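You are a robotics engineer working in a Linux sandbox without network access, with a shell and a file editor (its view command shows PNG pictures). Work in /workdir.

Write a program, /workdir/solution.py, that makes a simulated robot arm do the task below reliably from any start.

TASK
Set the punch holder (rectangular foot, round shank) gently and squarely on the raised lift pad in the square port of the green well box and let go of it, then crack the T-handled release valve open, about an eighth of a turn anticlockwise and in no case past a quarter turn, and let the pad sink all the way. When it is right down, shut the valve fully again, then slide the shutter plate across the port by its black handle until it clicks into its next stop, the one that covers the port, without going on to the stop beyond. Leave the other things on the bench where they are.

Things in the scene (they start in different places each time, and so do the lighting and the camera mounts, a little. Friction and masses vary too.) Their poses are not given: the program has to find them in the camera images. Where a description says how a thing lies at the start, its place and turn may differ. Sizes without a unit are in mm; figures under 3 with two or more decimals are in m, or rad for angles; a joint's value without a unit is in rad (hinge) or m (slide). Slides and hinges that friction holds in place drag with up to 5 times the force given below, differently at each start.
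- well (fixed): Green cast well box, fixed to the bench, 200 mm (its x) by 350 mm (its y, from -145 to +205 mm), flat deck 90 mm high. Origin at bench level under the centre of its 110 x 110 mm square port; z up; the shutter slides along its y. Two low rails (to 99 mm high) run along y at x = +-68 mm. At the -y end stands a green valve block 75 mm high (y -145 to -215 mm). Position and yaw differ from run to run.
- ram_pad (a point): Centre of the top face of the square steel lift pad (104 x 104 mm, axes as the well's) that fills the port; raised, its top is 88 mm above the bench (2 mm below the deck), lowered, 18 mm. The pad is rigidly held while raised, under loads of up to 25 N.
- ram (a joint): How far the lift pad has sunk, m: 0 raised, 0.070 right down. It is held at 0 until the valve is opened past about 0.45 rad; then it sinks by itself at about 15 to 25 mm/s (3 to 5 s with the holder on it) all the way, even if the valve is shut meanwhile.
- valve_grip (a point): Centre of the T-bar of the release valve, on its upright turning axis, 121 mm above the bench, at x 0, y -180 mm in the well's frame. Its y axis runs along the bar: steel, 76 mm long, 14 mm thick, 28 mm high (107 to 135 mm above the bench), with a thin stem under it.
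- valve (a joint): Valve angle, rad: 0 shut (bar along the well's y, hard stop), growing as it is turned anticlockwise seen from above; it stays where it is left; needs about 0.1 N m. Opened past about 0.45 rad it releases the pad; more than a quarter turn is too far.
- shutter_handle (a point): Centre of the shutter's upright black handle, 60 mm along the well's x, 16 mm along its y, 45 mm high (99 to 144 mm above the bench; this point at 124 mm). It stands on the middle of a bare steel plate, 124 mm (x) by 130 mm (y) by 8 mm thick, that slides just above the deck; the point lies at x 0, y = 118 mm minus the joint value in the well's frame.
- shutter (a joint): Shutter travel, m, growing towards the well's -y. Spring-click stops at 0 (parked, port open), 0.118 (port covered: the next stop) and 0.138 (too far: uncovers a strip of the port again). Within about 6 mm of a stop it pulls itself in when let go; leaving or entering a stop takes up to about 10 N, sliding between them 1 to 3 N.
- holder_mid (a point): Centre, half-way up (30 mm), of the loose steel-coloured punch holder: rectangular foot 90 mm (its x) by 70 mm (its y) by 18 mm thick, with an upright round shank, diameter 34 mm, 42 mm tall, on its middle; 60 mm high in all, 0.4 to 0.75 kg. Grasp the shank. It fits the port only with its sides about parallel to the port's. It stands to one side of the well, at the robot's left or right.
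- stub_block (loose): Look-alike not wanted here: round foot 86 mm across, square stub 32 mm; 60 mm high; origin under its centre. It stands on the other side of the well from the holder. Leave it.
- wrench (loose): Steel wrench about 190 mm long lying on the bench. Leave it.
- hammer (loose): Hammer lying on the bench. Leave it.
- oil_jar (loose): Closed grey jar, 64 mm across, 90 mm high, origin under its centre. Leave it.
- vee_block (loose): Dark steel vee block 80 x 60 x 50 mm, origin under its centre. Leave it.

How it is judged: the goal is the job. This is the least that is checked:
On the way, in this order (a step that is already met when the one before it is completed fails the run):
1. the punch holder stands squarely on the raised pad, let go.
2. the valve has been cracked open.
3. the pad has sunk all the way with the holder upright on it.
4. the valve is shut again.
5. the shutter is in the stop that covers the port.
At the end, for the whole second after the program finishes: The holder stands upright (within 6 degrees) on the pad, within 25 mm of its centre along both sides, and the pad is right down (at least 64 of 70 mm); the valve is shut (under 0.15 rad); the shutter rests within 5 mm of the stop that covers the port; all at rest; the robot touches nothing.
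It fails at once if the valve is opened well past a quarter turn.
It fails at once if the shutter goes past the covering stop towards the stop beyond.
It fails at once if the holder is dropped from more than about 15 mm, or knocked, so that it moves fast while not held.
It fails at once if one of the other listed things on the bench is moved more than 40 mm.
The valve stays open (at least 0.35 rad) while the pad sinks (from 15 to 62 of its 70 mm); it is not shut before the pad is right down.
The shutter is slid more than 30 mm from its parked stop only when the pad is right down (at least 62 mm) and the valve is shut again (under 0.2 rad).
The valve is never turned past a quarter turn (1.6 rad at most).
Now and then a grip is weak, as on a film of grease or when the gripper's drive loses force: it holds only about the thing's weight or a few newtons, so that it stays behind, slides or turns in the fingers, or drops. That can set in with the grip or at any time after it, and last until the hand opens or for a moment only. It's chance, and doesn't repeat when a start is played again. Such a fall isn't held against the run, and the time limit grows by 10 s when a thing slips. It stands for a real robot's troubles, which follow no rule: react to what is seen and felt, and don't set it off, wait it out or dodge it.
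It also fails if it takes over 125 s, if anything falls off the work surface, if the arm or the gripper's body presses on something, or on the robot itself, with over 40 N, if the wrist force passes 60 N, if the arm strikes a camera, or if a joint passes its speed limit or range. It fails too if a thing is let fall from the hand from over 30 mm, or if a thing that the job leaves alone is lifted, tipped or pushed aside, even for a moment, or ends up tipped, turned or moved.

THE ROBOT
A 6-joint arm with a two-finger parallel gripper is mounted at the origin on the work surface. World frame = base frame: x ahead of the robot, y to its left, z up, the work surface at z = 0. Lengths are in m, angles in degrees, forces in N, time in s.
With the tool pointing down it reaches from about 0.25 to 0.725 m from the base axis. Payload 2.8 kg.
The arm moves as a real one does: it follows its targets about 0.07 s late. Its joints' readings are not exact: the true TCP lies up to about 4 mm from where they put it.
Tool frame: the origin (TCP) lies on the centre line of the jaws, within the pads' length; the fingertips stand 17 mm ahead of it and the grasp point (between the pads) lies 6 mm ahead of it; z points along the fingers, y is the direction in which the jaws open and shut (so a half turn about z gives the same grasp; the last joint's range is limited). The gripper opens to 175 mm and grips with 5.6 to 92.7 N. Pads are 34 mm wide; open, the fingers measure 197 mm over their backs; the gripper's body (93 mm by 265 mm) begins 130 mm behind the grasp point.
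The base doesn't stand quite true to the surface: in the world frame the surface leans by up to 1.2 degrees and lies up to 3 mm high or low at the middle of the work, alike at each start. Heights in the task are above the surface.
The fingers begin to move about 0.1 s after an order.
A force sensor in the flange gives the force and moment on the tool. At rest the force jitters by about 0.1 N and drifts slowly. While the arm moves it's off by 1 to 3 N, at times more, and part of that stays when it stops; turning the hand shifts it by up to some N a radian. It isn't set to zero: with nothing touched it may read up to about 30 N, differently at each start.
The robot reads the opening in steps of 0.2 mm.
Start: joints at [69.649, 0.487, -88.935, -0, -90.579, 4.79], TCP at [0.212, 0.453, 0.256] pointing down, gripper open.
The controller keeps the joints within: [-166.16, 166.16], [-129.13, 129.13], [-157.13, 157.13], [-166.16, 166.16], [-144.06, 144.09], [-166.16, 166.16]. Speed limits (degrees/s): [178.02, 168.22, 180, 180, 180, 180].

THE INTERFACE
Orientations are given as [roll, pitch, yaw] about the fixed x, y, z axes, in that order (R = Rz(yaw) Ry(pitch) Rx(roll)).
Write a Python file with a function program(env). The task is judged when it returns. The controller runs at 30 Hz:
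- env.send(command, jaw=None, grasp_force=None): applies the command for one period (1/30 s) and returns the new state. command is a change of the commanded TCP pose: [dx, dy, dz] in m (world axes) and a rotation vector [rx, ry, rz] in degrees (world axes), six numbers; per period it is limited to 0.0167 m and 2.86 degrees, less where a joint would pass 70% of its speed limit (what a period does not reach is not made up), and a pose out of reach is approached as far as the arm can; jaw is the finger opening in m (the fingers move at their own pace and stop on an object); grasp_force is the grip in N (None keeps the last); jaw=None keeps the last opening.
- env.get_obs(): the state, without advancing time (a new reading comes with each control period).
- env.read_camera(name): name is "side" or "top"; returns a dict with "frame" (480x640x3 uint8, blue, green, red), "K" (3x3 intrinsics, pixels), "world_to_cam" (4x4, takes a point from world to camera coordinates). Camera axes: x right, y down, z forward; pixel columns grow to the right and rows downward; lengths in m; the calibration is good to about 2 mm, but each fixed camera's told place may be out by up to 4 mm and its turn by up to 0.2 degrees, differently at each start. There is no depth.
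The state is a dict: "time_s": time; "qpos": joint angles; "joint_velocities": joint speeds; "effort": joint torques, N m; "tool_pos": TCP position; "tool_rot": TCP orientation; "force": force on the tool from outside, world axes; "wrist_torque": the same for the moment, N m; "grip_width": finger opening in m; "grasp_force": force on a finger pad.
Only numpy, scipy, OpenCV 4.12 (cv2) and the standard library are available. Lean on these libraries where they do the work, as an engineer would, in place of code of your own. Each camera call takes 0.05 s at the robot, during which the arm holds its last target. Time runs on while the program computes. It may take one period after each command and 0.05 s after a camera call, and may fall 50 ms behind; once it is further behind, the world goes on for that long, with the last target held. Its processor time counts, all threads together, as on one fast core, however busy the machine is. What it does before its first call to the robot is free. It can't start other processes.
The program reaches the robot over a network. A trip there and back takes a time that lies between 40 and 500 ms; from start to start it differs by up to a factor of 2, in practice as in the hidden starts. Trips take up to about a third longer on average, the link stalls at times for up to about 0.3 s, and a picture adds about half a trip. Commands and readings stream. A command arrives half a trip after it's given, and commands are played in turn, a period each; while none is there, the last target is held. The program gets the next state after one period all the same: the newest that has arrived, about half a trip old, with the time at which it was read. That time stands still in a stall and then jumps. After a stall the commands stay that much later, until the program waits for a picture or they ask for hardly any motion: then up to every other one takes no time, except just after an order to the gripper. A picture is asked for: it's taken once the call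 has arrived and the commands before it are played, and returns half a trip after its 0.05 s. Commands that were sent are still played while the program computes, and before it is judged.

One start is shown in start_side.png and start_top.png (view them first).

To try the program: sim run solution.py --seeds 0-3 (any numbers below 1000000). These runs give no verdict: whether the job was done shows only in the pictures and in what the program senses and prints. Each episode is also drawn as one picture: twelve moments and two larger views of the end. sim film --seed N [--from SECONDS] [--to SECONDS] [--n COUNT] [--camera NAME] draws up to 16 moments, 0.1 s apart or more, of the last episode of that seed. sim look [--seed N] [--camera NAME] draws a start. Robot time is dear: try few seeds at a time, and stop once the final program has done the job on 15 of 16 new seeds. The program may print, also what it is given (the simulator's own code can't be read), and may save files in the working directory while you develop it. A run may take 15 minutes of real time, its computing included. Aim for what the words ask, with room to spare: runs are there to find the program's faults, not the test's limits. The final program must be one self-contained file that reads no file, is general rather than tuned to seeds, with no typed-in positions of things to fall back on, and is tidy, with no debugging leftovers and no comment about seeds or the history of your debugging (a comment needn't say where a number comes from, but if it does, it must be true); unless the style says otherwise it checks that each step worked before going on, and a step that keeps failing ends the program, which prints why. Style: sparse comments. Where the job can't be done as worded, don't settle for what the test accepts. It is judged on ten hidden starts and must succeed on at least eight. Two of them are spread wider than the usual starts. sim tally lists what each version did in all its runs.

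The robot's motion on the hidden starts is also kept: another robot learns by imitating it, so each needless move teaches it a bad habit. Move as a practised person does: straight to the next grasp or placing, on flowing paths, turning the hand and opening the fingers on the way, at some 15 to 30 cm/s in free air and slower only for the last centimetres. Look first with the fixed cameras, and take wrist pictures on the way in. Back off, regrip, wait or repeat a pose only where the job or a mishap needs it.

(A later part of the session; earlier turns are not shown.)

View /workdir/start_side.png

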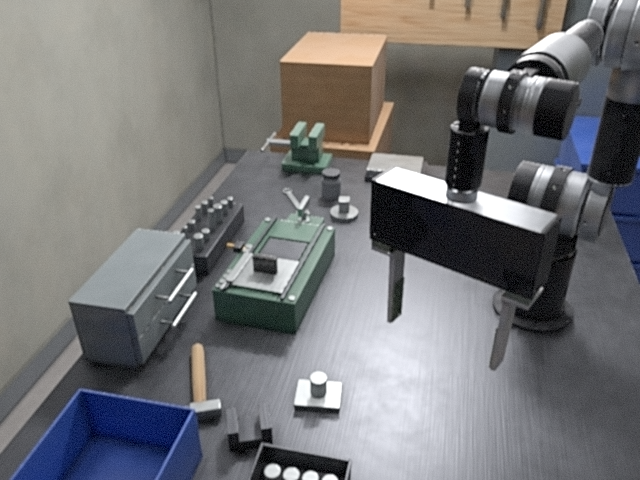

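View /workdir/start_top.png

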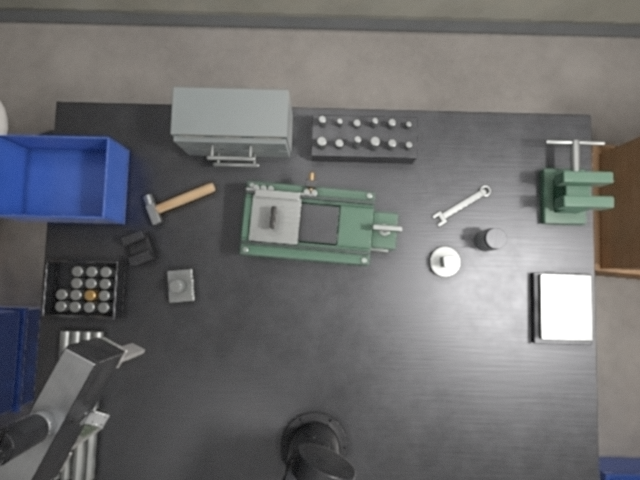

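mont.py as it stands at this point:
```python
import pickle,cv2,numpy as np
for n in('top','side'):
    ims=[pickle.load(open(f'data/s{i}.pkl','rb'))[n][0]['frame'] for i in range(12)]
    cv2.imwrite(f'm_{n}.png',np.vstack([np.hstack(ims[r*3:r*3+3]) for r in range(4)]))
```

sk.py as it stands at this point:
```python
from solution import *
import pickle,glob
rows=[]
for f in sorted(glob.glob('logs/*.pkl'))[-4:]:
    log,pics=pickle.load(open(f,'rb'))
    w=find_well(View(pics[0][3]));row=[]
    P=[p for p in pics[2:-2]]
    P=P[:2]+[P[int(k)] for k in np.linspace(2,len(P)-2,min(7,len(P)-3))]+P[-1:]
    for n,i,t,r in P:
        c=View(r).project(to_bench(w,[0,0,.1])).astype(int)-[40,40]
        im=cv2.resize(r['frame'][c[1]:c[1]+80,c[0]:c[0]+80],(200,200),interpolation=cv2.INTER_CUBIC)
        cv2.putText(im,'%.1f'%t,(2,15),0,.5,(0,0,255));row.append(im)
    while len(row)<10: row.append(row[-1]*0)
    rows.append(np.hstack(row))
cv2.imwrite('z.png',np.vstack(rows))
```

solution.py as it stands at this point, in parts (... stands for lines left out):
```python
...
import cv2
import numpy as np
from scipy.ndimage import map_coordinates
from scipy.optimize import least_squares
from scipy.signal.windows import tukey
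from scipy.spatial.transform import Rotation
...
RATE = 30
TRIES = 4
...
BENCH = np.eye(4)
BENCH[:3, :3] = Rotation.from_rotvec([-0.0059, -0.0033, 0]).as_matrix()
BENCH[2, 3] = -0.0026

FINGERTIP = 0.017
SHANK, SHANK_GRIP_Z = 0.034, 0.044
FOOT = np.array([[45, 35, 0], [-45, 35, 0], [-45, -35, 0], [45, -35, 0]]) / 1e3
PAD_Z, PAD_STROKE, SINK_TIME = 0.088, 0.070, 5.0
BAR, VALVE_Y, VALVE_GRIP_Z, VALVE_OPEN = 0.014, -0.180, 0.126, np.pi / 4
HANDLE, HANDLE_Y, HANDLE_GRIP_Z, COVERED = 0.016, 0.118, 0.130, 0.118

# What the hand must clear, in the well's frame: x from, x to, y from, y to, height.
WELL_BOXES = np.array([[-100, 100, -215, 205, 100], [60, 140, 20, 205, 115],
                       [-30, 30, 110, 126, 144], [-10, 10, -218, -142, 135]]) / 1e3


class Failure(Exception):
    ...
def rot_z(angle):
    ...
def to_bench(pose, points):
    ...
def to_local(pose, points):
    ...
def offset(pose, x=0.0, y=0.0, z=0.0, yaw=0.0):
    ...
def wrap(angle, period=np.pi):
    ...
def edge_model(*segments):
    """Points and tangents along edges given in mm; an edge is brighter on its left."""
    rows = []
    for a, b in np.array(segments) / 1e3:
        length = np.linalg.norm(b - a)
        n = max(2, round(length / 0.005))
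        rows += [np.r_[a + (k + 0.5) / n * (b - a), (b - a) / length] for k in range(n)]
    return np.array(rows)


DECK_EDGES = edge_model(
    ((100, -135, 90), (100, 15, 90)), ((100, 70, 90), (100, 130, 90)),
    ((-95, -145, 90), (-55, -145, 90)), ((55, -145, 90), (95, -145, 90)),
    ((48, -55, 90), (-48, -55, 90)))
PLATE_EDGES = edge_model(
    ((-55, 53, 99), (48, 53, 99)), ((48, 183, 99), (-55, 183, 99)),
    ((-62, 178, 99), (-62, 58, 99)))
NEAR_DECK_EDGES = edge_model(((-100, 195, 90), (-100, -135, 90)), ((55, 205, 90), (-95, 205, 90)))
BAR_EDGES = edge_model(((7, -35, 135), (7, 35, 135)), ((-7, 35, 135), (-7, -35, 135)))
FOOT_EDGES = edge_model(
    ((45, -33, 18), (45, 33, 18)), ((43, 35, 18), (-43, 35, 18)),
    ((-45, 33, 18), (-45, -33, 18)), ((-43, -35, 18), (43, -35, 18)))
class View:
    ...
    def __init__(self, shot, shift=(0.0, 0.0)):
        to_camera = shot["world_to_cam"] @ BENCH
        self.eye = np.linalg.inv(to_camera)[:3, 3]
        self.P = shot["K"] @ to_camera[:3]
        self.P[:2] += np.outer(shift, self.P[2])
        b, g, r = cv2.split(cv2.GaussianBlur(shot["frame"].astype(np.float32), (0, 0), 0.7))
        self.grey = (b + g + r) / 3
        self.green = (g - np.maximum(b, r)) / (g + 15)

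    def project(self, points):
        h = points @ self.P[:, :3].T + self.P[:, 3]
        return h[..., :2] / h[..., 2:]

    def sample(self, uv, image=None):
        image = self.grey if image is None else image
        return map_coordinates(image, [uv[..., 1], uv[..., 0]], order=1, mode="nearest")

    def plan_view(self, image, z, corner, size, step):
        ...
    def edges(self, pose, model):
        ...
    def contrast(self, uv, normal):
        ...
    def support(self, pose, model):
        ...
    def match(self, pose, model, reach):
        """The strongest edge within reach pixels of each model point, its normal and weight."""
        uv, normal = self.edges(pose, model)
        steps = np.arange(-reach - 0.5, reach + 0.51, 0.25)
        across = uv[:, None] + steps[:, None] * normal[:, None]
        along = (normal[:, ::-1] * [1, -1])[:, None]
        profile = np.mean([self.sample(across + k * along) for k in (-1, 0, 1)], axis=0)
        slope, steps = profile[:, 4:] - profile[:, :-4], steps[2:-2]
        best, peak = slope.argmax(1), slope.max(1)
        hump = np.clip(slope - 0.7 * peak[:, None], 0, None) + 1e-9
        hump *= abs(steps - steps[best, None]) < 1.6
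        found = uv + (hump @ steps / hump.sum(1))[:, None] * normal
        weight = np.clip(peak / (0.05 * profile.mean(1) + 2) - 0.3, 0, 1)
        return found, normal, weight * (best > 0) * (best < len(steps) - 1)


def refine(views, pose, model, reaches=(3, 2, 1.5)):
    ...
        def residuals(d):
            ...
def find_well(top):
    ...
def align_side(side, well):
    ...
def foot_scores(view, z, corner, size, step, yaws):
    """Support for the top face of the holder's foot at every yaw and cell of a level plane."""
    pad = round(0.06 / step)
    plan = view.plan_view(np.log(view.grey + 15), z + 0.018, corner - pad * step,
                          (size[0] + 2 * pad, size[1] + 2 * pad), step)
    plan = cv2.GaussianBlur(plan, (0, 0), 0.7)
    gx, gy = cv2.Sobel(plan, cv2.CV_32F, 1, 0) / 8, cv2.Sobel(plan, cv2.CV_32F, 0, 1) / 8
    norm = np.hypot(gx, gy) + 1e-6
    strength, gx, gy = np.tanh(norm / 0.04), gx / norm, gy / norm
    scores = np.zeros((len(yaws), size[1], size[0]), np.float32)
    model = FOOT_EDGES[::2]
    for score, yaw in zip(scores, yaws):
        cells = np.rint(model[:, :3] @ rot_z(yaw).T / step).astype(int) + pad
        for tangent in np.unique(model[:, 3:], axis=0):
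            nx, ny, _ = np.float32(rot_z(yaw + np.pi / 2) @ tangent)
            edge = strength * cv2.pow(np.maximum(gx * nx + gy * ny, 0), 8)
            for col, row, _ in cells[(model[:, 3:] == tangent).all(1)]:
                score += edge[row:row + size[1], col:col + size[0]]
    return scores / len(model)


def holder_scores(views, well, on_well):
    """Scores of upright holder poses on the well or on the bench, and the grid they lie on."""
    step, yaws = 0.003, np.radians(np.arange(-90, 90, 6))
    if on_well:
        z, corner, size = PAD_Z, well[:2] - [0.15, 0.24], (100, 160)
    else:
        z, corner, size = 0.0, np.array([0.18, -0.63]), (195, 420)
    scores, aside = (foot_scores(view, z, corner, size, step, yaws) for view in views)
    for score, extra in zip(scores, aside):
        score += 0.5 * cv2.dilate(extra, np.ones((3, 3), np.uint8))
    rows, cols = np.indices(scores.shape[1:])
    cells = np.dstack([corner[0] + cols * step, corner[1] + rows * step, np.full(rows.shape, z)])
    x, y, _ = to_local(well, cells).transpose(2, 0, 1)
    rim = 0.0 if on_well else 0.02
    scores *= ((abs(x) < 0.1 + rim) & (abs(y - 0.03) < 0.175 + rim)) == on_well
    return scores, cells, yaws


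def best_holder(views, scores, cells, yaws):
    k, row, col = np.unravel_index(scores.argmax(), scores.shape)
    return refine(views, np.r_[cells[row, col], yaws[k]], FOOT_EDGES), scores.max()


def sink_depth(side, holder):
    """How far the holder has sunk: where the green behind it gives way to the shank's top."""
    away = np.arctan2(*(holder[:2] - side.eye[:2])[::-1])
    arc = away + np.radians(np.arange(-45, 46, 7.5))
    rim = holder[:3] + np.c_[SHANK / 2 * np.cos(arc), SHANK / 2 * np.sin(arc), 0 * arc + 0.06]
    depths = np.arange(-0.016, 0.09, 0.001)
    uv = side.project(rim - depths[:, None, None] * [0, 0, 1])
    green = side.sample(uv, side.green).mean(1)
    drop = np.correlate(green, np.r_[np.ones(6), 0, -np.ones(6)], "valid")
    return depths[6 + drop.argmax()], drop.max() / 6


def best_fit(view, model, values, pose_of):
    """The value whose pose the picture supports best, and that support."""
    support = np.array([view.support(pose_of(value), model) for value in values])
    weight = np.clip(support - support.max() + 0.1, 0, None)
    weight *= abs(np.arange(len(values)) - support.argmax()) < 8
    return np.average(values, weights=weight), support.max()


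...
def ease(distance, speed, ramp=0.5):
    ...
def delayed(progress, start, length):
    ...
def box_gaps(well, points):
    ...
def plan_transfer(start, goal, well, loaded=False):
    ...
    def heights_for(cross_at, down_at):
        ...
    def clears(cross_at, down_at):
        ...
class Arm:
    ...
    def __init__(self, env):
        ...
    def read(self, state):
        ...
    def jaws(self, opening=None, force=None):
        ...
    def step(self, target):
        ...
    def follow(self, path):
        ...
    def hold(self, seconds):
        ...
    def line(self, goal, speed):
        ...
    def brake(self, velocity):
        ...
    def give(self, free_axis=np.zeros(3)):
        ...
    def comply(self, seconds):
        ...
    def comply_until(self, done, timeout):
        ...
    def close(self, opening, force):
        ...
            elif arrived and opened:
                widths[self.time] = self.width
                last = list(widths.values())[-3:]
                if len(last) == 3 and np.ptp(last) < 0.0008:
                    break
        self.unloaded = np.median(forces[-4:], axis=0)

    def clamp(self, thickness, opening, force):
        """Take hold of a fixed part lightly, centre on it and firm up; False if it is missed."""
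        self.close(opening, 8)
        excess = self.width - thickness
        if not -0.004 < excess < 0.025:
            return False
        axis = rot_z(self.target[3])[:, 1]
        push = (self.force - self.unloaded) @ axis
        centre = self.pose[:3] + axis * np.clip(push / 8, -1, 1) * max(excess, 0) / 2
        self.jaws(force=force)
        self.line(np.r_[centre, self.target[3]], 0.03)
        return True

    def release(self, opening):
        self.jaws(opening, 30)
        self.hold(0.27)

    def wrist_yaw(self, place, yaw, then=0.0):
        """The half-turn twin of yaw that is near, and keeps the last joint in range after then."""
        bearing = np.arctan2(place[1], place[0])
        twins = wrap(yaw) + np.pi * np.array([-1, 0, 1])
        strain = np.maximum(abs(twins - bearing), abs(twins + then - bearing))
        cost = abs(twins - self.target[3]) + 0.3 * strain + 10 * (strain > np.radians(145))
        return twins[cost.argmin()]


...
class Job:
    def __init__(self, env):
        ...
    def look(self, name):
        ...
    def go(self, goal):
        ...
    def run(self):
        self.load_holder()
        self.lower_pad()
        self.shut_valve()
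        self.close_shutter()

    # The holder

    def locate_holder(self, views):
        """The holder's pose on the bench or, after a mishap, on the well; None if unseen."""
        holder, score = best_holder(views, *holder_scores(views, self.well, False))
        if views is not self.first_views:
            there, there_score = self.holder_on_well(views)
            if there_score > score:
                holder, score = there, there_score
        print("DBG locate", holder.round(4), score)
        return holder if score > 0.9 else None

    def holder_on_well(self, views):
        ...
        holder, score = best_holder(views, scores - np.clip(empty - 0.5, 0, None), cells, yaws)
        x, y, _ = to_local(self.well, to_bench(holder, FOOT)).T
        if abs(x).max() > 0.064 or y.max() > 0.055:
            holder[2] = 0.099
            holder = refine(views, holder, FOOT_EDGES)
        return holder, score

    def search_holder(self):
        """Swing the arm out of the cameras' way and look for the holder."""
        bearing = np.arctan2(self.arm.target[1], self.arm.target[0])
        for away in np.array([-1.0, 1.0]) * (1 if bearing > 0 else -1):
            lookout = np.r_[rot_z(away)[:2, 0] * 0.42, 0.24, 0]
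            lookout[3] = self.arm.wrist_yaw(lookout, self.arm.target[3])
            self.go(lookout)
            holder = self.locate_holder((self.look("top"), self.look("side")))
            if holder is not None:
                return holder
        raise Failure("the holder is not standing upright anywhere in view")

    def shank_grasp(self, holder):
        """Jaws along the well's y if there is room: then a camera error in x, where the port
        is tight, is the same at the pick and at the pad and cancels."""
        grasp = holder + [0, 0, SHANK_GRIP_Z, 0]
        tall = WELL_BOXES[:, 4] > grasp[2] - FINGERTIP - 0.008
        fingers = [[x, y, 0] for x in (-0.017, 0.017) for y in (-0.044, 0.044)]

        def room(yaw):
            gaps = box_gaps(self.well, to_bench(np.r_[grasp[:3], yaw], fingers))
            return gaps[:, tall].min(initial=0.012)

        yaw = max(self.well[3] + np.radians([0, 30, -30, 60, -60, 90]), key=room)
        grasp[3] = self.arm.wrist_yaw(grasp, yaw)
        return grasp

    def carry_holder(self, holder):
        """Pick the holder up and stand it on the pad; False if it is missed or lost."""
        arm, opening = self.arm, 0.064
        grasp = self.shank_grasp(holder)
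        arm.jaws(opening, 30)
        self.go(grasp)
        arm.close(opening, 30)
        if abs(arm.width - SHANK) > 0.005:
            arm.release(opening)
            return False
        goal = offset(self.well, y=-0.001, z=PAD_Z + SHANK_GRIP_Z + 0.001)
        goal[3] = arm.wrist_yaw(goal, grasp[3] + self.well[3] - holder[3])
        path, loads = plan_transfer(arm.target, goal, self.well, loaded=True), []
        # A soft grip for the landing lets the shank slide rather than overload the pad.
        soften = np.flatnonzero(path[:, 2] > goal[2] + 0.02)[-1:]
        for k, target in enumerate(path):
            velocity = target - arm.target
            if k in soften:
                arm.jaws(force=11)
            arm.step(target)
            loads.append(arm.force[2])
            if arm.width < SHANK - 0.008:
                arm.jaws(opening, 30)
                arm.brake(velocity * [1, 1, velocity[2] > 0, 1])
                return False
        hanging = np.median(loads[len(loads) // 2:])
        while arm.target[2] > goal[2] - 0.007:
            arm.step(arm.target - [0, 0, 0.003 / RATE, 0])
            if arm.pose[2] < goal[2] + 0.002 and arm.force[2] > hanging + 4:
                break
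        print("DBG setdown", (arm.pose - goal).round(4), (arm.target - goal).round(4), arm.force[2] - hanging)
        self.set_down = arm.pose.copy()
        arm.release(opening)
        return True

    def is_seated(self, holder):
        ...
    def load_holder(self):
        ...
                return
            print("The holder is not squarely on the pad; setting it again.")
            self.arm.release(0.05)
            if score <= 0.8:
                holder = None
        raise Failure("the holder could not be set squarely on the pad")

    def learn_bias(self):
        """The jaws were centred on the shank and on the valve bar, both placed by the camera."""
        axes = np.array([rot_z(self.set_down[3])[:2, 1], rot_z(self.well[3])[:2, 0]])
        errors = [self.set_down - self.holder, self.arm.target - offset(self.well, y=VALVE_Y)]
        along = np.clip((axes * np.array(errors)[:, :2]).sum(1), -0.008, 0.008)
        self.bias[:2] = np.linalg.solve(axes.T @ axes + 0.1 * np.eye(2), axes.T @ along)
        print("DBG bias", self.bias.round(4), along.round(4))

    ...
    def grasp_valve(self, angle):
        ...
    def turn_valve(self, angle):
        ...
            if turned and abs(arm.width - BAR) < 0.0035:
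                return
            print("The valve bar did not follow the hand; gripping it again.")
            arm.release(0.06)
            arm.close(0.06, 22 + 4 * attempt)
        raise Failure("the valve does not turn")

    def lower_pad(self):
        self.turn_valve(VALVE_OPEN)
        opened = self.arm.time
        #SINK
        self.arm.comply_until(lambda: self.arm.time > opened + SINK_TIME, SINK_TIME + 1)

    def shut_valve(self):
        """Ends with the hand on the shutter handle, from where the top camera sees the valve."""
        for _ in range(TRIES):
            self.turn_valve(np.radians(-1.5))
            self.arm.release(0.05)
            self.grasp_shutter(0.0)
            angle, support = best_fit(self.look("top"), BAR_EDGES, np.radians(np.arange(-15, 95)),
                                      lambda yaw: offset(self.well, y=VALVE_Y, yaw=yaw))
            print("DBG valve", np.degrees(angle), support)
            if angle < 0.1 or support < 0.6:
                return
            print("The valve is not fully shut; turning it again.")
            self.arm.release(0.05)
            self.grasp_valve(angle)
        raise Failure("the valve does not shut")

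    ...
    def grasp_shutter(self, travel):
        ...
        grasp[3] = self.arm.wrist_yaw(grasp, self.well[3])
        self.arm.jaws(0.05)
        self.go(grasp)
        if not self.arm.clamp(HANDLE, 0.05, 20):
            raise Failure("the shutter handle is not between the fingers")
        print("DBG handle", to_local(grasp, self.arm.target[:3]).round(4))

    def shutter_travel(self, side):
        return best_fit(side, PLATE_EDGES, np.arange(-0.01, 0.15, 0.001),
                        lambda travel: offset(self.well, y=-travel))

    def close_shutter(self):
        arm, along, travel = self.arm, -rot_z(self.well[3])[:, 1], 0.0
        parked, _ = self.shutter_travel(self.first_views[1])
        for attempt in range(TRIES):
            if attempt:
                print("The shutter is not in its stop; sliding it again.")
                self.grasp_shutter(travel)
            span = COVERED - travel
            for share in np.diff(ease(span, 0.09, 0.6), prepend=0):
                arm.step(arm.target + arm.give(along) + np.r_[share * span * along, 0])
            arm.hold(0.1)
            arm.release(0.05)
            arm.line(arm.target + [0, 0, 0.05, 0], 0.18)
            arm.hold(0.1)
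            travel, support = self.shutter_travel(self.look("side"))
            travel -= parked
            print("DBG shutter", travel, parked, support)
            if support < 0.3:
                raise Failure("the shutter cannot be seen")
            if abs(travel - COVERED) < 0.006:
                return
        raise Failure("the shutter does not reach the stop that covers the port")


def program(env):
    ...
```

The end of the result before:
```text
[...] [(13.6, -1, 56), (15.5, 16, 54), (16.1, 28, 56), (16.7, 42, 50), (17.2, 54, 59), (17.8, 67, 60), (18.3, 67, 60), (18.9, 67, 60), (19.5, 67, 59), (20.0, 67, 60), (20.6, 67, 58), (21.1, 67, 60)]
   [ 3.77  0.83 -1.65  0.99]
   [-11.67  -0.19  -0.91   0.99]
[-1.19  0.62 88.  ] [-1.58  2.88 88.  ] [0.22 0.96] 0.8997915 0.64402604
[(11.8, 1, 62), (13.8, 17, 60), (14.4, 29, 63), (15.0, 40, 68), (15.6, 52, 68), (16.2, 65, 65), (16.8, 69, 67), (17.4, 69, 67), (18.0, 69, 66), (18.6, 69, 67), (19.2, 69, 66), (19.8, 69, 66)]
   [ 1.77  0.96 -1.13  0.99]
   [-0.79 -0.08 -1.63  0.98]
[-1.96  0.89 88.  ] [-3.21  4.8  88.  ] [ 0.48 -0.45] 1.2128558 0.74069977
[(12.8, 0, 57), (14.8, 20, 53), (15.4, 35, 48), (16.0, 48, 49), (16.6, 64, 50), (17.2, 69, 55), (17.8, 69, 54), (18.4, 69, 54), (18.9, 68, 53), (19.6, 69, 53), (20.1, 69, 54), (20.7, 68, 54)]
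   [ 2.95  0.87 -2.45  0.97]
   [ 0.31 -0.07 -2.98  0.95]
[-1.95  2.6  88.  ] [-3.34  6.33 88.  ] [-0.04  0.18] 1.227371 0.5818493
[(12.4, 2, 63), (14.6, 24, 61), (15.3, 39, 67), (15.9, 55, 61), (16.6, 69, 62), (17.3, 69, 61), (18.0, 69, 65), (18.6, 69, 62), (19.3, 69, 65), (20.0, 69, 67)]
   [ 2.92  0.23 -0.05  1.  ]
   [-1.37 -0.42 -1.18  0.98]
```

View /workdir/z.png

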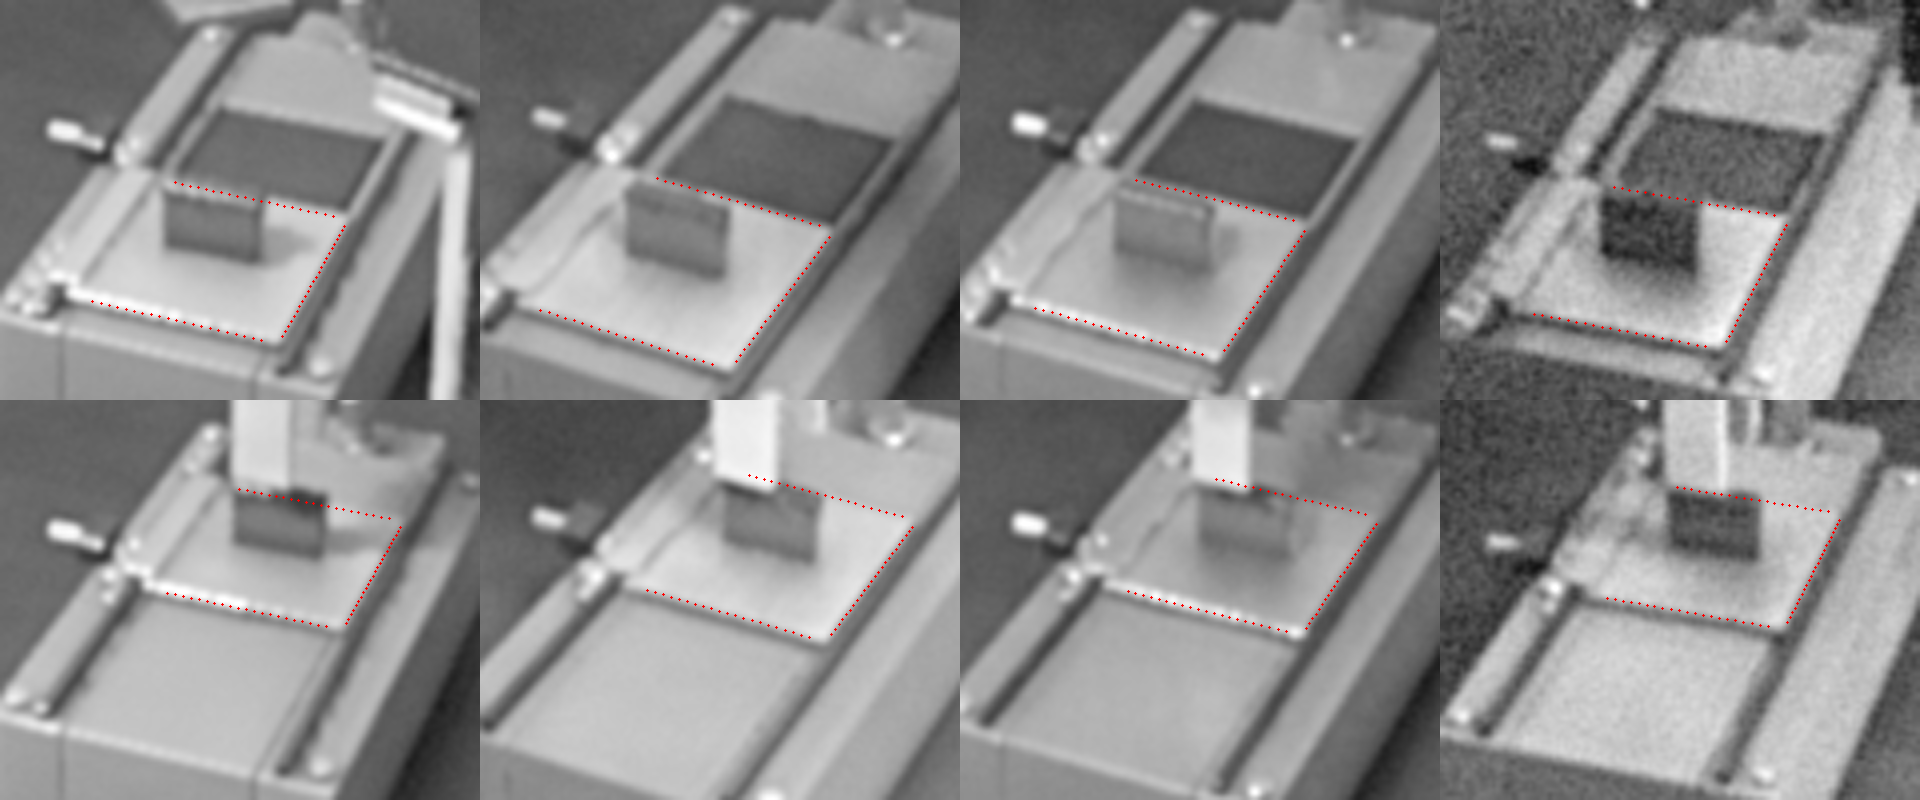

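```bash
cd /workdir; python3 - <<'E'
s=open('solution.py').read()
def rep(a,b):
    global s
    assert s.count(a)==1,(s.count(a),a)
    s=s.replace(a,b)
def between(a,b,new):
    global s
    i=s.index(a);j=s.index(b,i);s=s[:i]+new+s[j:]
rep('''        self.green = (g - np.maximum(b, r)) / (g + 15)
''','''        self.green = (g - np.maximum(b, r)) / (g + 15)
        self.visible = np.ones_like(g)

    def hide_wrist(self, tcp):
        """Ignore the part of the picture that the arm's wrist covers."""
        box = [[x, y, z] for x in (-0.15, 0.1) for y in (-0.125, 0.125) for z in (0.3, 0.47)]
        outline = cv2.convexHull(np.int32(self.project(tcp[:3] + box)))
        cv2.fillConvexPoly(self.visible, outline, 0)
        return self
''')
rep("        return found, normal, weight * (best","        weight *= self.sample(uv, self.visible)\n        return found, normal, weight * (best")
between("    plan = view.plan_view(np.log","    gx, gy =",'''    window = z + 0.018, corner - pad * step, (size[0] + 2 * pad, size[1] + 2 * pad), step
    plan = cv2.GaussianBlur(view.plan_view(np.log(view.grey + 15), *window), (0, 0), 0.7)
''')
rep("    strength, gx, gy = np.tanh(norm / 0.04), gx / norm, gy / norm\n","    strength = np.tanh(norm / 0.04) * view.plan_view(view.visible, *window)\n    gx, gy = gx / norm, gy / norm\n")
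between("PLATE_EDGES = ","NEAR_DECK",'''PLATE_END = edge_model(((48, 183, 99), (-55, 183, 99)))
PLATE_EDGES = np.vstack([PLATE_END, edge_model(
    ((-55, 53, 99), (48, 53, 99)), ((-62, 178, 99), (-62, 58, 99)))])
''')
between("def holder_scores","def sink_depth",'''def holder_scores(views, z, corner, size):
    """Scores from both cameras of upright holder poses at height z, with their cells and yaws."""
    step, yaws = 0.003, np.radians(np.arange(-90, 90, 6))
    size = tuple(round(side / step) for side in size)
    corner = np.array(corner)
    scores, aside = (foot_scores(view, z, corner, size, step, yaws) for view in views)
    for score, extra in zip(scores, aside):
        score += 0.5 * cv2.dilate(extra, np.ones((3, 3), np.uint8))
    rows, cols = np.indices(scores.shape[1:])
    cells = np.dstack([corner[0] + cols * step, corner[1] + rows * step, np.full(rows.shape, z)])
    return scores, cells, yaws


def best_holder(views, scores, cells, yaws):
    k, row, col = np.unravel_index(scores.argmax(), scores.shape)
    return refine(views, np.r_[cells[row, col], yaws[k]], FOOT_EDGES), scores.max()


def over_deck(well, cells, rim):
    x, y, _ = to_local(well, cells).transpose(2, 0, 1)
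    return (abs(x) < 0.1 + rim) & (abs(y - 0.03) < 0.175 + rim)


def holder_on_bench(views, well):
    scores, cells, yaws = holder_scores(views, 0.0, (0.18, -0.63), (0.585, 1.26))
    return best_holder(views, scores * ~over_deck(well, cells, 0.02), cells, yaws)


def holder_on_pad(views, well):
    return best_holder(views, *holder_scores(views, PAD_Z, well[:2] - 0.03, (0.06, 0.06)))


def holder_on_well(views, empty_views, well):
    """Whatever looked like a foot on the empty well is discounted."""
    window = PAD_Z, well[:2] - [0.15, 0.24], (0.3, 0.48)
    scores, cells, yaws = holder_scores(views, *window)
    scores -= np.clip(holder_scores(empty_views, *window)[0] - 0.5, 0, None)
    holder, score = best_holder(views, scores * over_deck(well, cells, 0), cells, yaws)
    x, y, _ = to_local(well, to_bench(holder, FOOT)).T
    if abs(x).max() > 0.064 or y.max() > 0.055:
        holder[2] = PLATE_Z
        holder = refine(views, holder, FOOT_EDGES)
    return holder, score


def is_seated(holder, well):
    x, y, _ = to_local(well, to_bench(holder, FOOT)).T
    square = abs(wrap(holder[3] - well[3], np.pi / 2)) < np.radians(6)
    return square and abs(x).max() < 0.053 and -0.053 < y.min() and y.max() < 0.051


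''')
rep("    return depths[6 + drop.argmax()], drop.max() / 6\n","    return depths[6 + drop.argmax()]\n")
between("def best_fit","# ------",'''def valve_angle(top, well):
    """The bar's angle, or None if it does not show clearly."""
    angles = np.radians(np.arange(-15, 95))
    support = np.array([top.support(offset(well, y=VALVE_Y, yaw=a), BAR_EDGES) for a in angles])
    if support.max() < 0.6:
        return None
    return np.average(angles, weights=np.clip(support - support.max() + 0.1, 0, None))


def shutter_travel(side, well):
    """The shutter's travel, or None if the plate does not show clearly."""
    plate = max((offset(well, y=-travel) for travel in np.arange(-0.01, 0.15, 0.002)),
                key=lambda pose: side.support(pose, PLATE_EDGES) + side.support(pose, PLATE_END))
    found, normal, weight = side.match(plate, PLATE_END, 2.5)
    if weight.mean() < 0.4:
        return None
    here, further = (side.edges(offset(plate, y=y), PLATE_END)[0] for y in (0, -0.001))
    millimetres = ((found - here) * normal).sum(1) / ((further - here) * normal).sum(1)
    return np.median(millimetres[weight > 0]) / 1e3 - to_local(well, plate[:3])[1]


''')
rep("PAD_Z, PAD_STROKE, SINK_TIME = 0.088, 0.070, 5.0\n","PAD_Z, PAD_STROKE, SLOWEST_SINK, FASTEST_SINK = 0.088, 0.070, 0.014, 0.03\n")
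rep("HANDLE, HANDLE_Y, HANDLE_GRIP_Z, COVERED = 0.016, 0.118, 0.130, 0.118\n","HANDLE, HANDLE_Y, HANDLE_GRIP_Z = 0.016, 0.118, 0.130\nPLATE_Z, COVERED = 0.099, 0.118\n")
between("    def clamp(","    def wrist_yaw",'''    def clamp(self, thickness, opening, force):
        """Take hold of a fixed part lightly, centre on it and firm up; False if it is missed."""
        for _ in range(TRIES):
            self.close(opening, 8)
            excess = self.width - thickness
            if -0.004 < excess < 0.025:
                axis = rot_z(self.target[3])[:, 1]
                push = np.clip((self.force - self.unloaded) @ axis / 8, -1, 1)
                centre = self.pose[:3] + axis * push * max(excess, 0) / 2
                self.jaws(force=force)
                self.line(np.r_[centre, self.target[3]], 0.03)
                return True
            self.release(opening)
        return False

    def release(self, opening):
        self.jaws(opening)
        self.hold(0.27)

''')
between("    def locate_holder","    def shank_grasp",'''    def search_holder(self):
        """Draw the arm back out of the cameras' way and look for the holder."""
        y = np.copysign(np.clip(abs(self.arm.target[1]), 0.28, 0.45), self.arm.target[1])
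        for lookout in np.array([[0.21, y, 0.24, 0], [0.21, -y, 0.24, 0]]):
            lookout[3] = self.arm.wrist_yaw(lookout, 0)
            if lookout[1] * self.arm.target[1] < 0:
                # Round the base, not over it.
                self.go(np.array([0.4, 0, 0.24, lookout[3]]))
            self.go(lookout)
            views = self.look("top"), self.look("side")
            holder, score = max(holder_on_bench(views, self.well),
                                holder_on_well(views, self.first_views, self.well),
                                key=lambda found: found[1])
            print("DBG search", holder.round(4), score)
            if score > 0.85:
                return holder
        raise Failure("the holder is not standing upright anywhere in view")

''')
between("        arm.close(opening, 30)","    def learn_bias",'''        arm.close(opening, 22)
        if abs(arm.width - SHANK) > 0.005:
            arm.release(opening)
            return False
        goal = offset(self.well, y=-0.001, z=PAD_Z + arm.pose[2] - holder[2] + 0.0005)
        goal[3] = arm.wrist_yaw(goal, grasp[3] + self.well[3] - holder[3])
        path, loads = plan_transfer(arm.target, goal, self.well, loaded=True), []
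        # A soft grip for the landing lets the shank slide rather than overload the pad.
        soften = np.flatnonzero(path[:, 2] >= min(goal[2] + 0.036, path[:, 2].max()))[-1]
        for k, target in enumerate(path):
            velocity = target - arm.target
            if k == soften:
                arm.jaws(force=10)
            arm.step(target)
            loads.append(arm.force[2])
            if arm.width < SHANK - 0.008:
                arm.jaws(opening)
                arm.brake(velocity * [1, 1, velocity[2] > 0, 1])
                return False
        hanging = np.median(loads[len(loads) // 2:])
        while arm.force[2] < hanging + 4 and arm.target[2] > goal[2] - 0.007:
            arm.step(arm.target - [0, 0, 0.003 / RATE, 0])
        print("DBG setdown", (arm.pose - goal).round(4), (arm.target - goal).round(4), arm.force[2] - hanging)
        self.set_down = arm.target.copy()
        arm.release(opening)
        return True

    def load_holder(self):
        """Ends with the hand on the shut valve, from where the cameras can see the port."""
        holder, score = holder_on_bench(self.first_views, self.well)
        print("DBG first", self.well.round(3), holder.round(3), score)
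        found = score > 0.85
        for _ in range(TRIES):
            if not self.carry_holder(holder if found else self.search_holder()):
                print("The holder was missed or slipped out; looking for it.")
                found = False
                continue
            self.grasp_valve(0.0)
            views = self.look("top").hide_wrist(self.arm.target), self.look("side")
            holder, score = holder_on_pad(views, self.well)
            print("DBG placed", to_local(self.well, holder[:3]).round(4), np.degrees(wrap(holder[3] - self.well[3])), score)
            found = score > 0.3 + 0.4 * views[0].sample(
                views[0].edges(holder, FOOT_EDGES)[0], views[0].visible).mean()
            if found and is_seated(holder, self.well):
                self.holder, self.raised = holder, sink_depth(views[1], holder)
                self.learn_bias()
                return
            print("The holder is not squarely on the pad; setting it again.")
            self.arm.release(0.05)
        raise Failure("the holder could not be set squarely on the pad")

''')
rep("arm.jaws(opening, 30)\n        self.go(grasp)","arm.jaws(opening, 22)\n        self.go(grasp)")
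between("    def lower_pad","    def shut_valve",'''    def lower_pad(self):
        arm = self.arm
        for angle in VALVE_OPEN + np.radians([0, 12]):
            self.turn_valve(angle)
            opened = arm.time
            arm.comply(1.8)
            while arm.time < opened + PAD_STROKE / SLOWEST_SINK + 1.5:
                depth = sink_depth(self.look("side"), self.holder) - self.raised
                arm.comply(0.1)
                print("DBG depth", round(arm.time - opened, 2), round(depth, 4))
                if 0.06 < depth < FASTEST_SINK * (arm.time - opened + 0.5):
                    arm.comply(max(0, PAD_STROKE - depth) / SLOWEST_SINK)
                    return
            print("The holder has not gone right down.")
        raise Failure("the pad does not sink with the holder")

''')
between("            angle, support = best_fit","                return",'''            angle = valve_angle(self.look("top"), self.well)
            print("DBG valve", angle)
            # If the bar does not show, the check made by feel has to do.
            if angle is None or angle < 0.1:
''')
between("    def shutter_travel(self","    def close_shutter","")
rep("parked, _ = self.shutter_travel(self.first_views[1])","parked = shutter_travel(self.first_views[1], self.well) or 0.0")
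between("            travel, support = self","                return",'''            travel = shutter_travel(self.look("side"), self.well)
            if travel is None:
                raise Failure("the shutter cannot be seen")
            travel -= parked
            print("DBG shutter", travel, parked)
            if abs(travel - COVERED) < 0.005:
''')
open('solution.py','w').write(s)
E
cat > t4.py <<'E'
from solution import *
import pickle,glob
np.set_printoptions(precision=2,suppress=True,linewidth=200)
for i in range(14):
    d=pickle.load(open(f'data/s{i}.pkl','rb'))
    top=View(d['top'][0]);w=find_well(top);V=top,View(d['side'][0],align_side(View(d['side'][0]),w))
    h,s=holder_on_bench(V,w)
    sc,cells,yaws=holder_scores(V,0,(.18,-.63),(.585,1.26));sc*=~over_deck(w,cells,.02)*(np.linalg.norm(cells-h[:3],axis=2)>.06)
    h2,s2=best_holder(V,sc,cells,yaws)
    print(i,s,s2,h2,holder_on_pad(V,w)[1],holder_on_well(V,V,w)[1],shutter_travel(V[1],w),valve_angle(top,w))
for f in sorted(glob.glob('logs/*.pkl'))[-4:]:
    log,pics=pickle.load(open(f,'rb'))
    top0=View(pics[0][3]);w=find_well(top0);sh=align_side(View(pics[1][3]),w);s0=View(pics[1][3],sh)
    V=View(pics[2][3]).hide_wrist(offset(w,y=VALVE_Y,z=.126)),View(pics[3][3],sh)
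    h,s=holder_on_pad(V,w);print(to_local(w,h[:3])*1e3,s,V[0].sample(V[0].edges(h,FOOT_EDGES)[0],V[0].visible).mean(),shutter_travel(View(pics[-1][3],sh),w)-shutter_travel(s0,w))
    V[0].visible[:]=0;h,s=holder_on_pad(V,w);print('   side only',to_local(w,h[:3])*1e3,np.degrees(h[3]-w[3]),s)
E
python3 t4.py
```

```text
0 1.2899303 0.72807753 [ 0.47  0.62  0.   -1.57] 0.60159093 0.5 -0.0011457692485111468 0.011734406087259133
1 1.3295394 0.7473081 [ 0.46  0.62  0.   -1.57] 0.5857062 0.5 -0.0001359706871027458 0.0516241672390892
2 1.2708672 0.71875954 [0.56 0.58 0.   0.01] 0.6344098 0.5 -0.002452801222989003 -0.003392574135820199
3 1.3130128 0.6566846 [ 0.5   0.38  0.   -0.88] 0.6418504 0.5 -0.001645149249961617 0.04457011720238556
4 1.3469399 0.6219419 [ 0.7   0.45  0.   -1.28] 0.5524117 0.5 -0.0010244130775422973 0.037919020880718024
5 1.3216642 0.8062142 [ 0.47  0.62  0.   -1.56] 0.5960289 0.5 0.0007864374690904547 0.04406664247641922
6 1.2706953 0.6607899 [0.52 0.36 0.   0.3 ] 0.42104208 0.5 -0.0018174989679690871 0.02714579850111021
7 1.1815954 0.7833158 [ 0.37  0.61  0.   -1.57] 0.61583745 0.5 -0.0016075163836431284 -0.004536248475550418
8 1.3384376 0.7309102 [ 0.46 -0.37  0.    0.25] 0.6344516 0.5 -0.0029529297252416055 0.055906182905582115
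9 1.3253167 0.70985186 [ 0.47  0.62  0.   -1.6 ] 0.58584476 0.5 -0.0002061464556092589 0.016474183606107303
10 1.3338981 0.71471256 [ 0.47  0.62  0.   -1.58] 0.591951 0.5 -0.0014363758201685454 -0.009889803470217343
11 1.346344 0.7241828 [ 0.65  0.59  0.   -0.01] 0.6208524 0.5 -0.001607344927699726 0.0666862402048019
12 1.2461563 0.7184152 [ 0.73  0.34  0.   -1.6 ] 0.7165829 0.5 -0.004204126532162533 0.05482763678156153
13 1.3413389 0.7307454 [0.67 0.49 0.   0.  ] 0.6446892 0.5 -0.000857897340085981 -0.018896479242407754
[ 0.64 -5.11 88.  ] 1.2658858 1.0 0.11865315848011523
   side only [-0.06 -1.35 88.  ] -0.23172553764219736 0.33910376
[-1.95  0.63 88.  ] 0.6761643 0.35903788 0.11750584026544685
   side only [-1.68  2.8  88.  ] 1.095503703795948 0.34544134
[-1.98  1.29 88.  ] 1.0616118 0.7958678 0.11746269499321357
   side only [-3.23  4.4  88.  ] -0.0070051193423963645 0.31923866
[-1.95  2.6  88.  ] 1.227371 1.0 0.11683379031164474
   side only [-3.28  6.33 88.  ] 0.23214769937278232 0.29234213
```

```bash
cd /workdir; python3 - <<'E'
s=open('solution.py').read()
i=s.index("    angles = np.radians(np.arange(-15, 95))");j=s.index("def shutter_travel")
s=s[:i]+'''    bar = max((offset(well, y=VALVE_Y, yaw=a) for a in np.radians(np.arange(-10, 95, 2))),
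              key=lambda pose: top.support(pose, BAR_EDGES))
    if top.support(bar, BAR_EDGES) < 0.6:
        return None
    return refine([top], bar, BAR_EDGES, (1.5, 1.5))[3] - well[3]


'''+s[j:]
s=s.replace('''            found = score > 0.3 + 0.4 * views[0].sample(
                views[0].edges(holder, FOOT_EDGES)[0], views[0].visible).mean()
''','''            in_view = views[0].sample(views[0].edges(holder, FOOT_EDGES)[0], views[0].visible)
            found = score > 0.18 + 0.55 * in_view.mean()
''')
open('solution.py','w').write(s)
E
python3 t4.py | head -14| awk '{print $NF}' | tr '\n' ' '; cat solution.py harness.txt > dev.py; sim run dev.py --seeds 5-12
```

```text
0.018011599505797615 0.062120045665891674 0.004403308186406718 0.0363295128572549 0.02825611330760955 0.03786649255980583 0.02914381828548504 -0.008877977501724615 0.046593965065116705 0.012634429347166326 0.033096449167484415 0.05472236305899128 0.06274292688554722 0.009757138012546338 seed 5: ran (32.37 s, 0.22 s of it while the program computed)
  peaks (forces smoothed over 0.04 s; joint_speed as a share of its limit): {'wrist_N': 25.63, 'joint_speed': 0.36}
  printed:
    /workdir/logs/1799218160437188604.pkl
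    DBG first [ 0.535 -0.121  0.    -0.105] [ 0.605  0.352  0.    -0.569] 1.3216642
    DBG setdown [ 0.0003  0.0002 -0.0007  0.    ] [ 0.      0.     -0.0033 -0.    ] 4.1939490177689285
    DBG placed [-0.0024  0.0003  0.088 ] -0.4457886800348637 1.1348674
    DBG bias [ 0.0037 -0.0009  0.      0.    ] [-0.0022  0.0042]
    DBG turn True 0.014018000000000001 [ -1.1  -4.3 -13.8]
    DBG depth 2.66 0.058
    DBG depth 3.52 0.068
    DBG turn True 0.014507 [  7.9  -1.7 -14.8]
    DBG handle [0.0002 0.0006 0.0006]
    DBG valve 0.009972487382248943
    DBG shutter 0.11711739674004301 0.0007864374690904547
    Done: holder lowered, valve shut, port covered.
seed 6: ran (31.39 s, 0.15 s of it while the program computed)
  peaks (forces smoothed over 0.04 s; joint_speed as a share of its limit): {'wrist_N': 17.25, 'joint_speed': 0.3}
  printed:
    /workdir/logs/1799218159617209633.pkl
    DBG first [0.5   0.082 0.    0.066] [ 0.558 -0.317  0.     0.495] 1.2706953
    DBG setdown [ 0.0003  0.0002 -0.0004 -0.0001] [ 0.      0.     -0.0029  0.    ] 4.0924844448836595
    DBG placed [-0.0009 -0.0048  0.088 ] 0.09360796828093766 0.82986605
    DBG bias [0.0037 0.0024 0.     0.    ] [0.0038 0.0042]
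    DBG turn True 0.014018000000000001 [7.1 2.4 1. ]
    DBG depth 2.58 0.065
    DBG turn True 0.014344 [-1.2 -7.4 -4.2]
    DBG handle [0.0002 0.0011 0.0005]
    DBG valve 0.007429154454930337
    DBG shutter 0.11829868022816974 -0.0018174989679690871
    Done: holder lowered, valve shut, port covered.
seed 7: ran (31.05 s, 0.14 s of it while the program computed)
  peaks (forces smoothed over 0.04 s; joint_speed as a share of its limit): {'wrist_N': 29.06, 'joint_speed': 0.32}
  printed:
    /workdir/logs/1799218159861839388.pkl
    DBG first [0.486 0.023 0.    0.154] [ 0.472 -0.373  0.     0.674] 1.1815954
    DBG setdown [ 0.0003  0.0002 -0.0004 -0.0001] [ 0.      0.     -0.0028 -0.    ] 4.345093817907523
    DBG placed [-0.0012 -0.0046  0.088 ] -0.045717908141814145 1.2364873
    DBG bias [0.0021 0.0029 0.     0.    ] [0.0037 0.0026]
    DBG turn True 0.014018000000000001 [ 12.1   4.  -12.6]
    DBG depth 2.54 0.063
    DBG turn True 0.014181000000000001 [ 0.9 -4.6 -8.2]
    DBG handle [0.0002 0.0006 0.0005]
    DBG valve -0.006718645170540438
    DBG shutter 0.11791587727250616 -0.0016075163836431284
    Done: holder lowered, valve shut, port covered.
seed 8: ran (29.5 s, 0.17 s of it while the program computed)
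  peaks (forces smoothed over 0.04 s; joint_speed as a share of its limit): {'wrist_N': 24.77, 'joint_speed': 0.35}
  printed:
    /workdir/logs/1799218160223415577.pkl
    DBG first [0.644 0.077 0.    0.107] [0.452 0.439 0.    0.075] 1.3384376
    DBG setdown [ 0.0003  0.0005 -0.0007  0.0004] [ 0.     -0.     -0.0031  0.    ] 4.504422568334801
    DBG placed [-0.0019 -0.0027  0.088 ] 0.003326122676076749 1.0114574
    DBG bias [0.0023 0.0018 0.     0.    ] [0.0016 0.0028]
    DBG turn True 0.014018000000000001 [  4.8  -1.8 -14. ]
    DBG depth 2.5 0.051
    DBG depth 3.2 0.066
    DBG turn True 0.01467 [-2.9 -8.5 -8.8]
    DBG handle [0.0001 0.0012 0.0005]
    DBG valve -0.01268973501817064
    DBG shutter 0.11747785846559809 -0.0029529297252416055
    Done: holder lowered, valve shut, port covered.
seed 9: ran (32.02 s, 0.19 s of it while the program computed)
  peaks (forces smoothed over 0.04 s; joint_speed as a share of its limit): {'wrist_N': 24.53, 'joint_speed': 0.34}
  printed:
    /workdir/logs/1799218226813271648.pkl
    DBG first [0.425 0.047 0.    0.15 ] [ 0.582 -0.32   0.    -0.108] 1.3253167
    DBG setdown [ 0.0002  0.0003 -0.0004 -0.0001] [-0.      0.     -0.0029  0.    ] 4.091968592776473
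    DBG placed [ 0.0015 -0.0009  0.088 ] 0.22493310178593118 1.2512147
    DBG bias [-0.0029 -0.0009  0.      0.    ] [ 0.0003 -0.0033]
    DBG turn True 0.014018000000000001 [ -3.1 -10.1   5.8]
    DBG depth 2.62 0.064
    DBG turn True 0.014344 [2.1 3.2 5.5]
    DBG handle [0.0002 0.0006 0.0006]
    DBG valve -0.0016862370985310793
    DBG shutter 0.11640766589030543 -0.0002061464556092589
    Done: holder lowered, valve shut, port covered.
seed 10: ran (32.72 s, 0.17 s of it while the program computed)
  peaks (forces smoothed over 0.04 s; joint_speed as a share of its limit): {'wrist_N': 19.01, 'joint_speed': 0.34}
  printed:
    /workdir/logs/1799218226920725801.pkl
    DBG first [ 0.557 -0.107  0.    -0.143] [0.402 0.337 0.    0.33 ] 1.3338981
    DBG setdown [ 0.0003  0.0002 -0.0007  0.024 ] [ 0.      0.     -0.0028  0.    ] 4.126592125145342
    DBG placed [-0.0031 -0.0018  0.088 ] -0.11307394333116473 1.1882257
    DBG bias [0.0027 0.0005 0.     0.    ] [0.0021 0.0029]
    DBG turn True 0.014018000000000001 [10.2 -2.1 -9.7]
    DBG depth 2.42 0.053
    DBG depth 3.03 0.066
    DBG turn False 0.014018000000000001 [ 1.  -6.3 -5.7]
    The valve bar did not follow the hand; gripping it again.
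    DBG turn False 0.014018000000000001 [  1.8  -4.5 -16.2]
    The valve bar did not follow the hand; gripping it again.
    DBG turn False 0.014018000000000001 [ -1.6  -6.4 -13.7]
    The valve bar did not follow the hand; gripping it again.
    DBG turn False 0.014018000000000001 [ 0.4 -5.4 -5.4]
    The valve bar did not follow the hand; gripping it again.
    Stopped: the valve does not turn.
seed 11: ran (28.21 s, 0.23 s of it while the program computed)
  peaks (forces smoothed over 0.04 s; joint_speed as a share of its limit): {'wrist_N': 30.51, 'joint_speed': 0.36}
  printed:
    /workdir/logs/1799218229071342433.pkl
    DBG first [ 0.553 -0.082  0.     0.179] [0.367 0.361 0.    0.057] 1.346344
    DBG setdown [ 0.0003  0.0002 -0.0007 -0.    ] [ 0.      0.     -0.0027  0.    ] 4.562778134558805
    DBG placed [-0.0015  0.      0.088 ] -0.20634246310274443 1.2728345
    DBG bias [0.0063 0.0007 0.     0.    ] [-0.0012  0.0069]
    DBG turn True 0.014018000000000001 [ 10.3  -1.1 -15.3]
    DBG depth 2.36 0.051
    DBG depth 2.91 0.063
    DBG turn True 0.014344 [  4.3  -2.  -11. ]
    DBG handle [0.0003 0.001  0.0005]
    DBG valve -0.0019892166661198973
    DBG shutter 0.11752934448438278 -0.001607344927699726
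    Done: holder lowered, valve shut, port covered.
seed 12: ran (36.91 s, 0.17 s of it while the program computed)
  peaks (forces smoothed over 0.04 s; joint_speed as a share of its limit): {'wrist_N': 18.25, 'joint_speed': 0.32}
  printed:
    /workdir/logs/1799218234597115833.pkl
    DBG first [ 0.521  0.088  0.    -0.173] [ 0.536 -0.346  0.     0.339] 1.2461563
    DBG setdown [ 0.0003  0.0004 -0.0005  0.    ] [ 0.     -0.     -0.0025  0.    ] 4.18783719959802
    DBG placed [ 0.0017 -0.0012  0.088 ] 0.17118071690722725 0.95586884
    DBG bias [ 0.0013 -0.0017  0.      0.    ] [-0.0006  0.0018]
    DBG turn True 0.014018000000000001 [-2.4 -4.  -2.3]
    DBG depth 2.36 0.047
    DBG depth 2.89 0.058
    DBG depth 3.45 0.063
    DBG turn False 0.014344 [ 1.1 -6.2 -2.6]
    The valve bar did not follow the hand; gripping it again.
    DBG turn False 0.014344 [  4.5  -7.9 -11.5]
    The valve bar did not follow the hand; gripping it again.
    DBG turn False 0.014344 [ 2.9 -7.  -6.4]
    The valve bar did not follow the hand; gripping it again.
    DBG turn False 0.014344 [  0.   -7.4 -16.9]
    The valve bar did not follow the hand; gripping it again.
    Stopped: the valve does not turn.
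seed 5 drawn, picture: /workdir/pics/film_28_5.png
seed 6 drawn, picture: /workdir/pics/film_28_6.png
seed 7 drawn, picture: /workdir/pics/film_28_7.png
seed 8 drawn, picture: /workdir/pics/film_28_8.png
seed 9 drawn, picture: /workdir/pics/film_28_9.png
seed 10 drawn, picture: /workdir/pics/film_28_10.png
seed 11 drawn, picture: /workdir/pics/film_28_11.png
seed 12 drawn, picture: /workdir/pics/film_28_12.png
8 run
```

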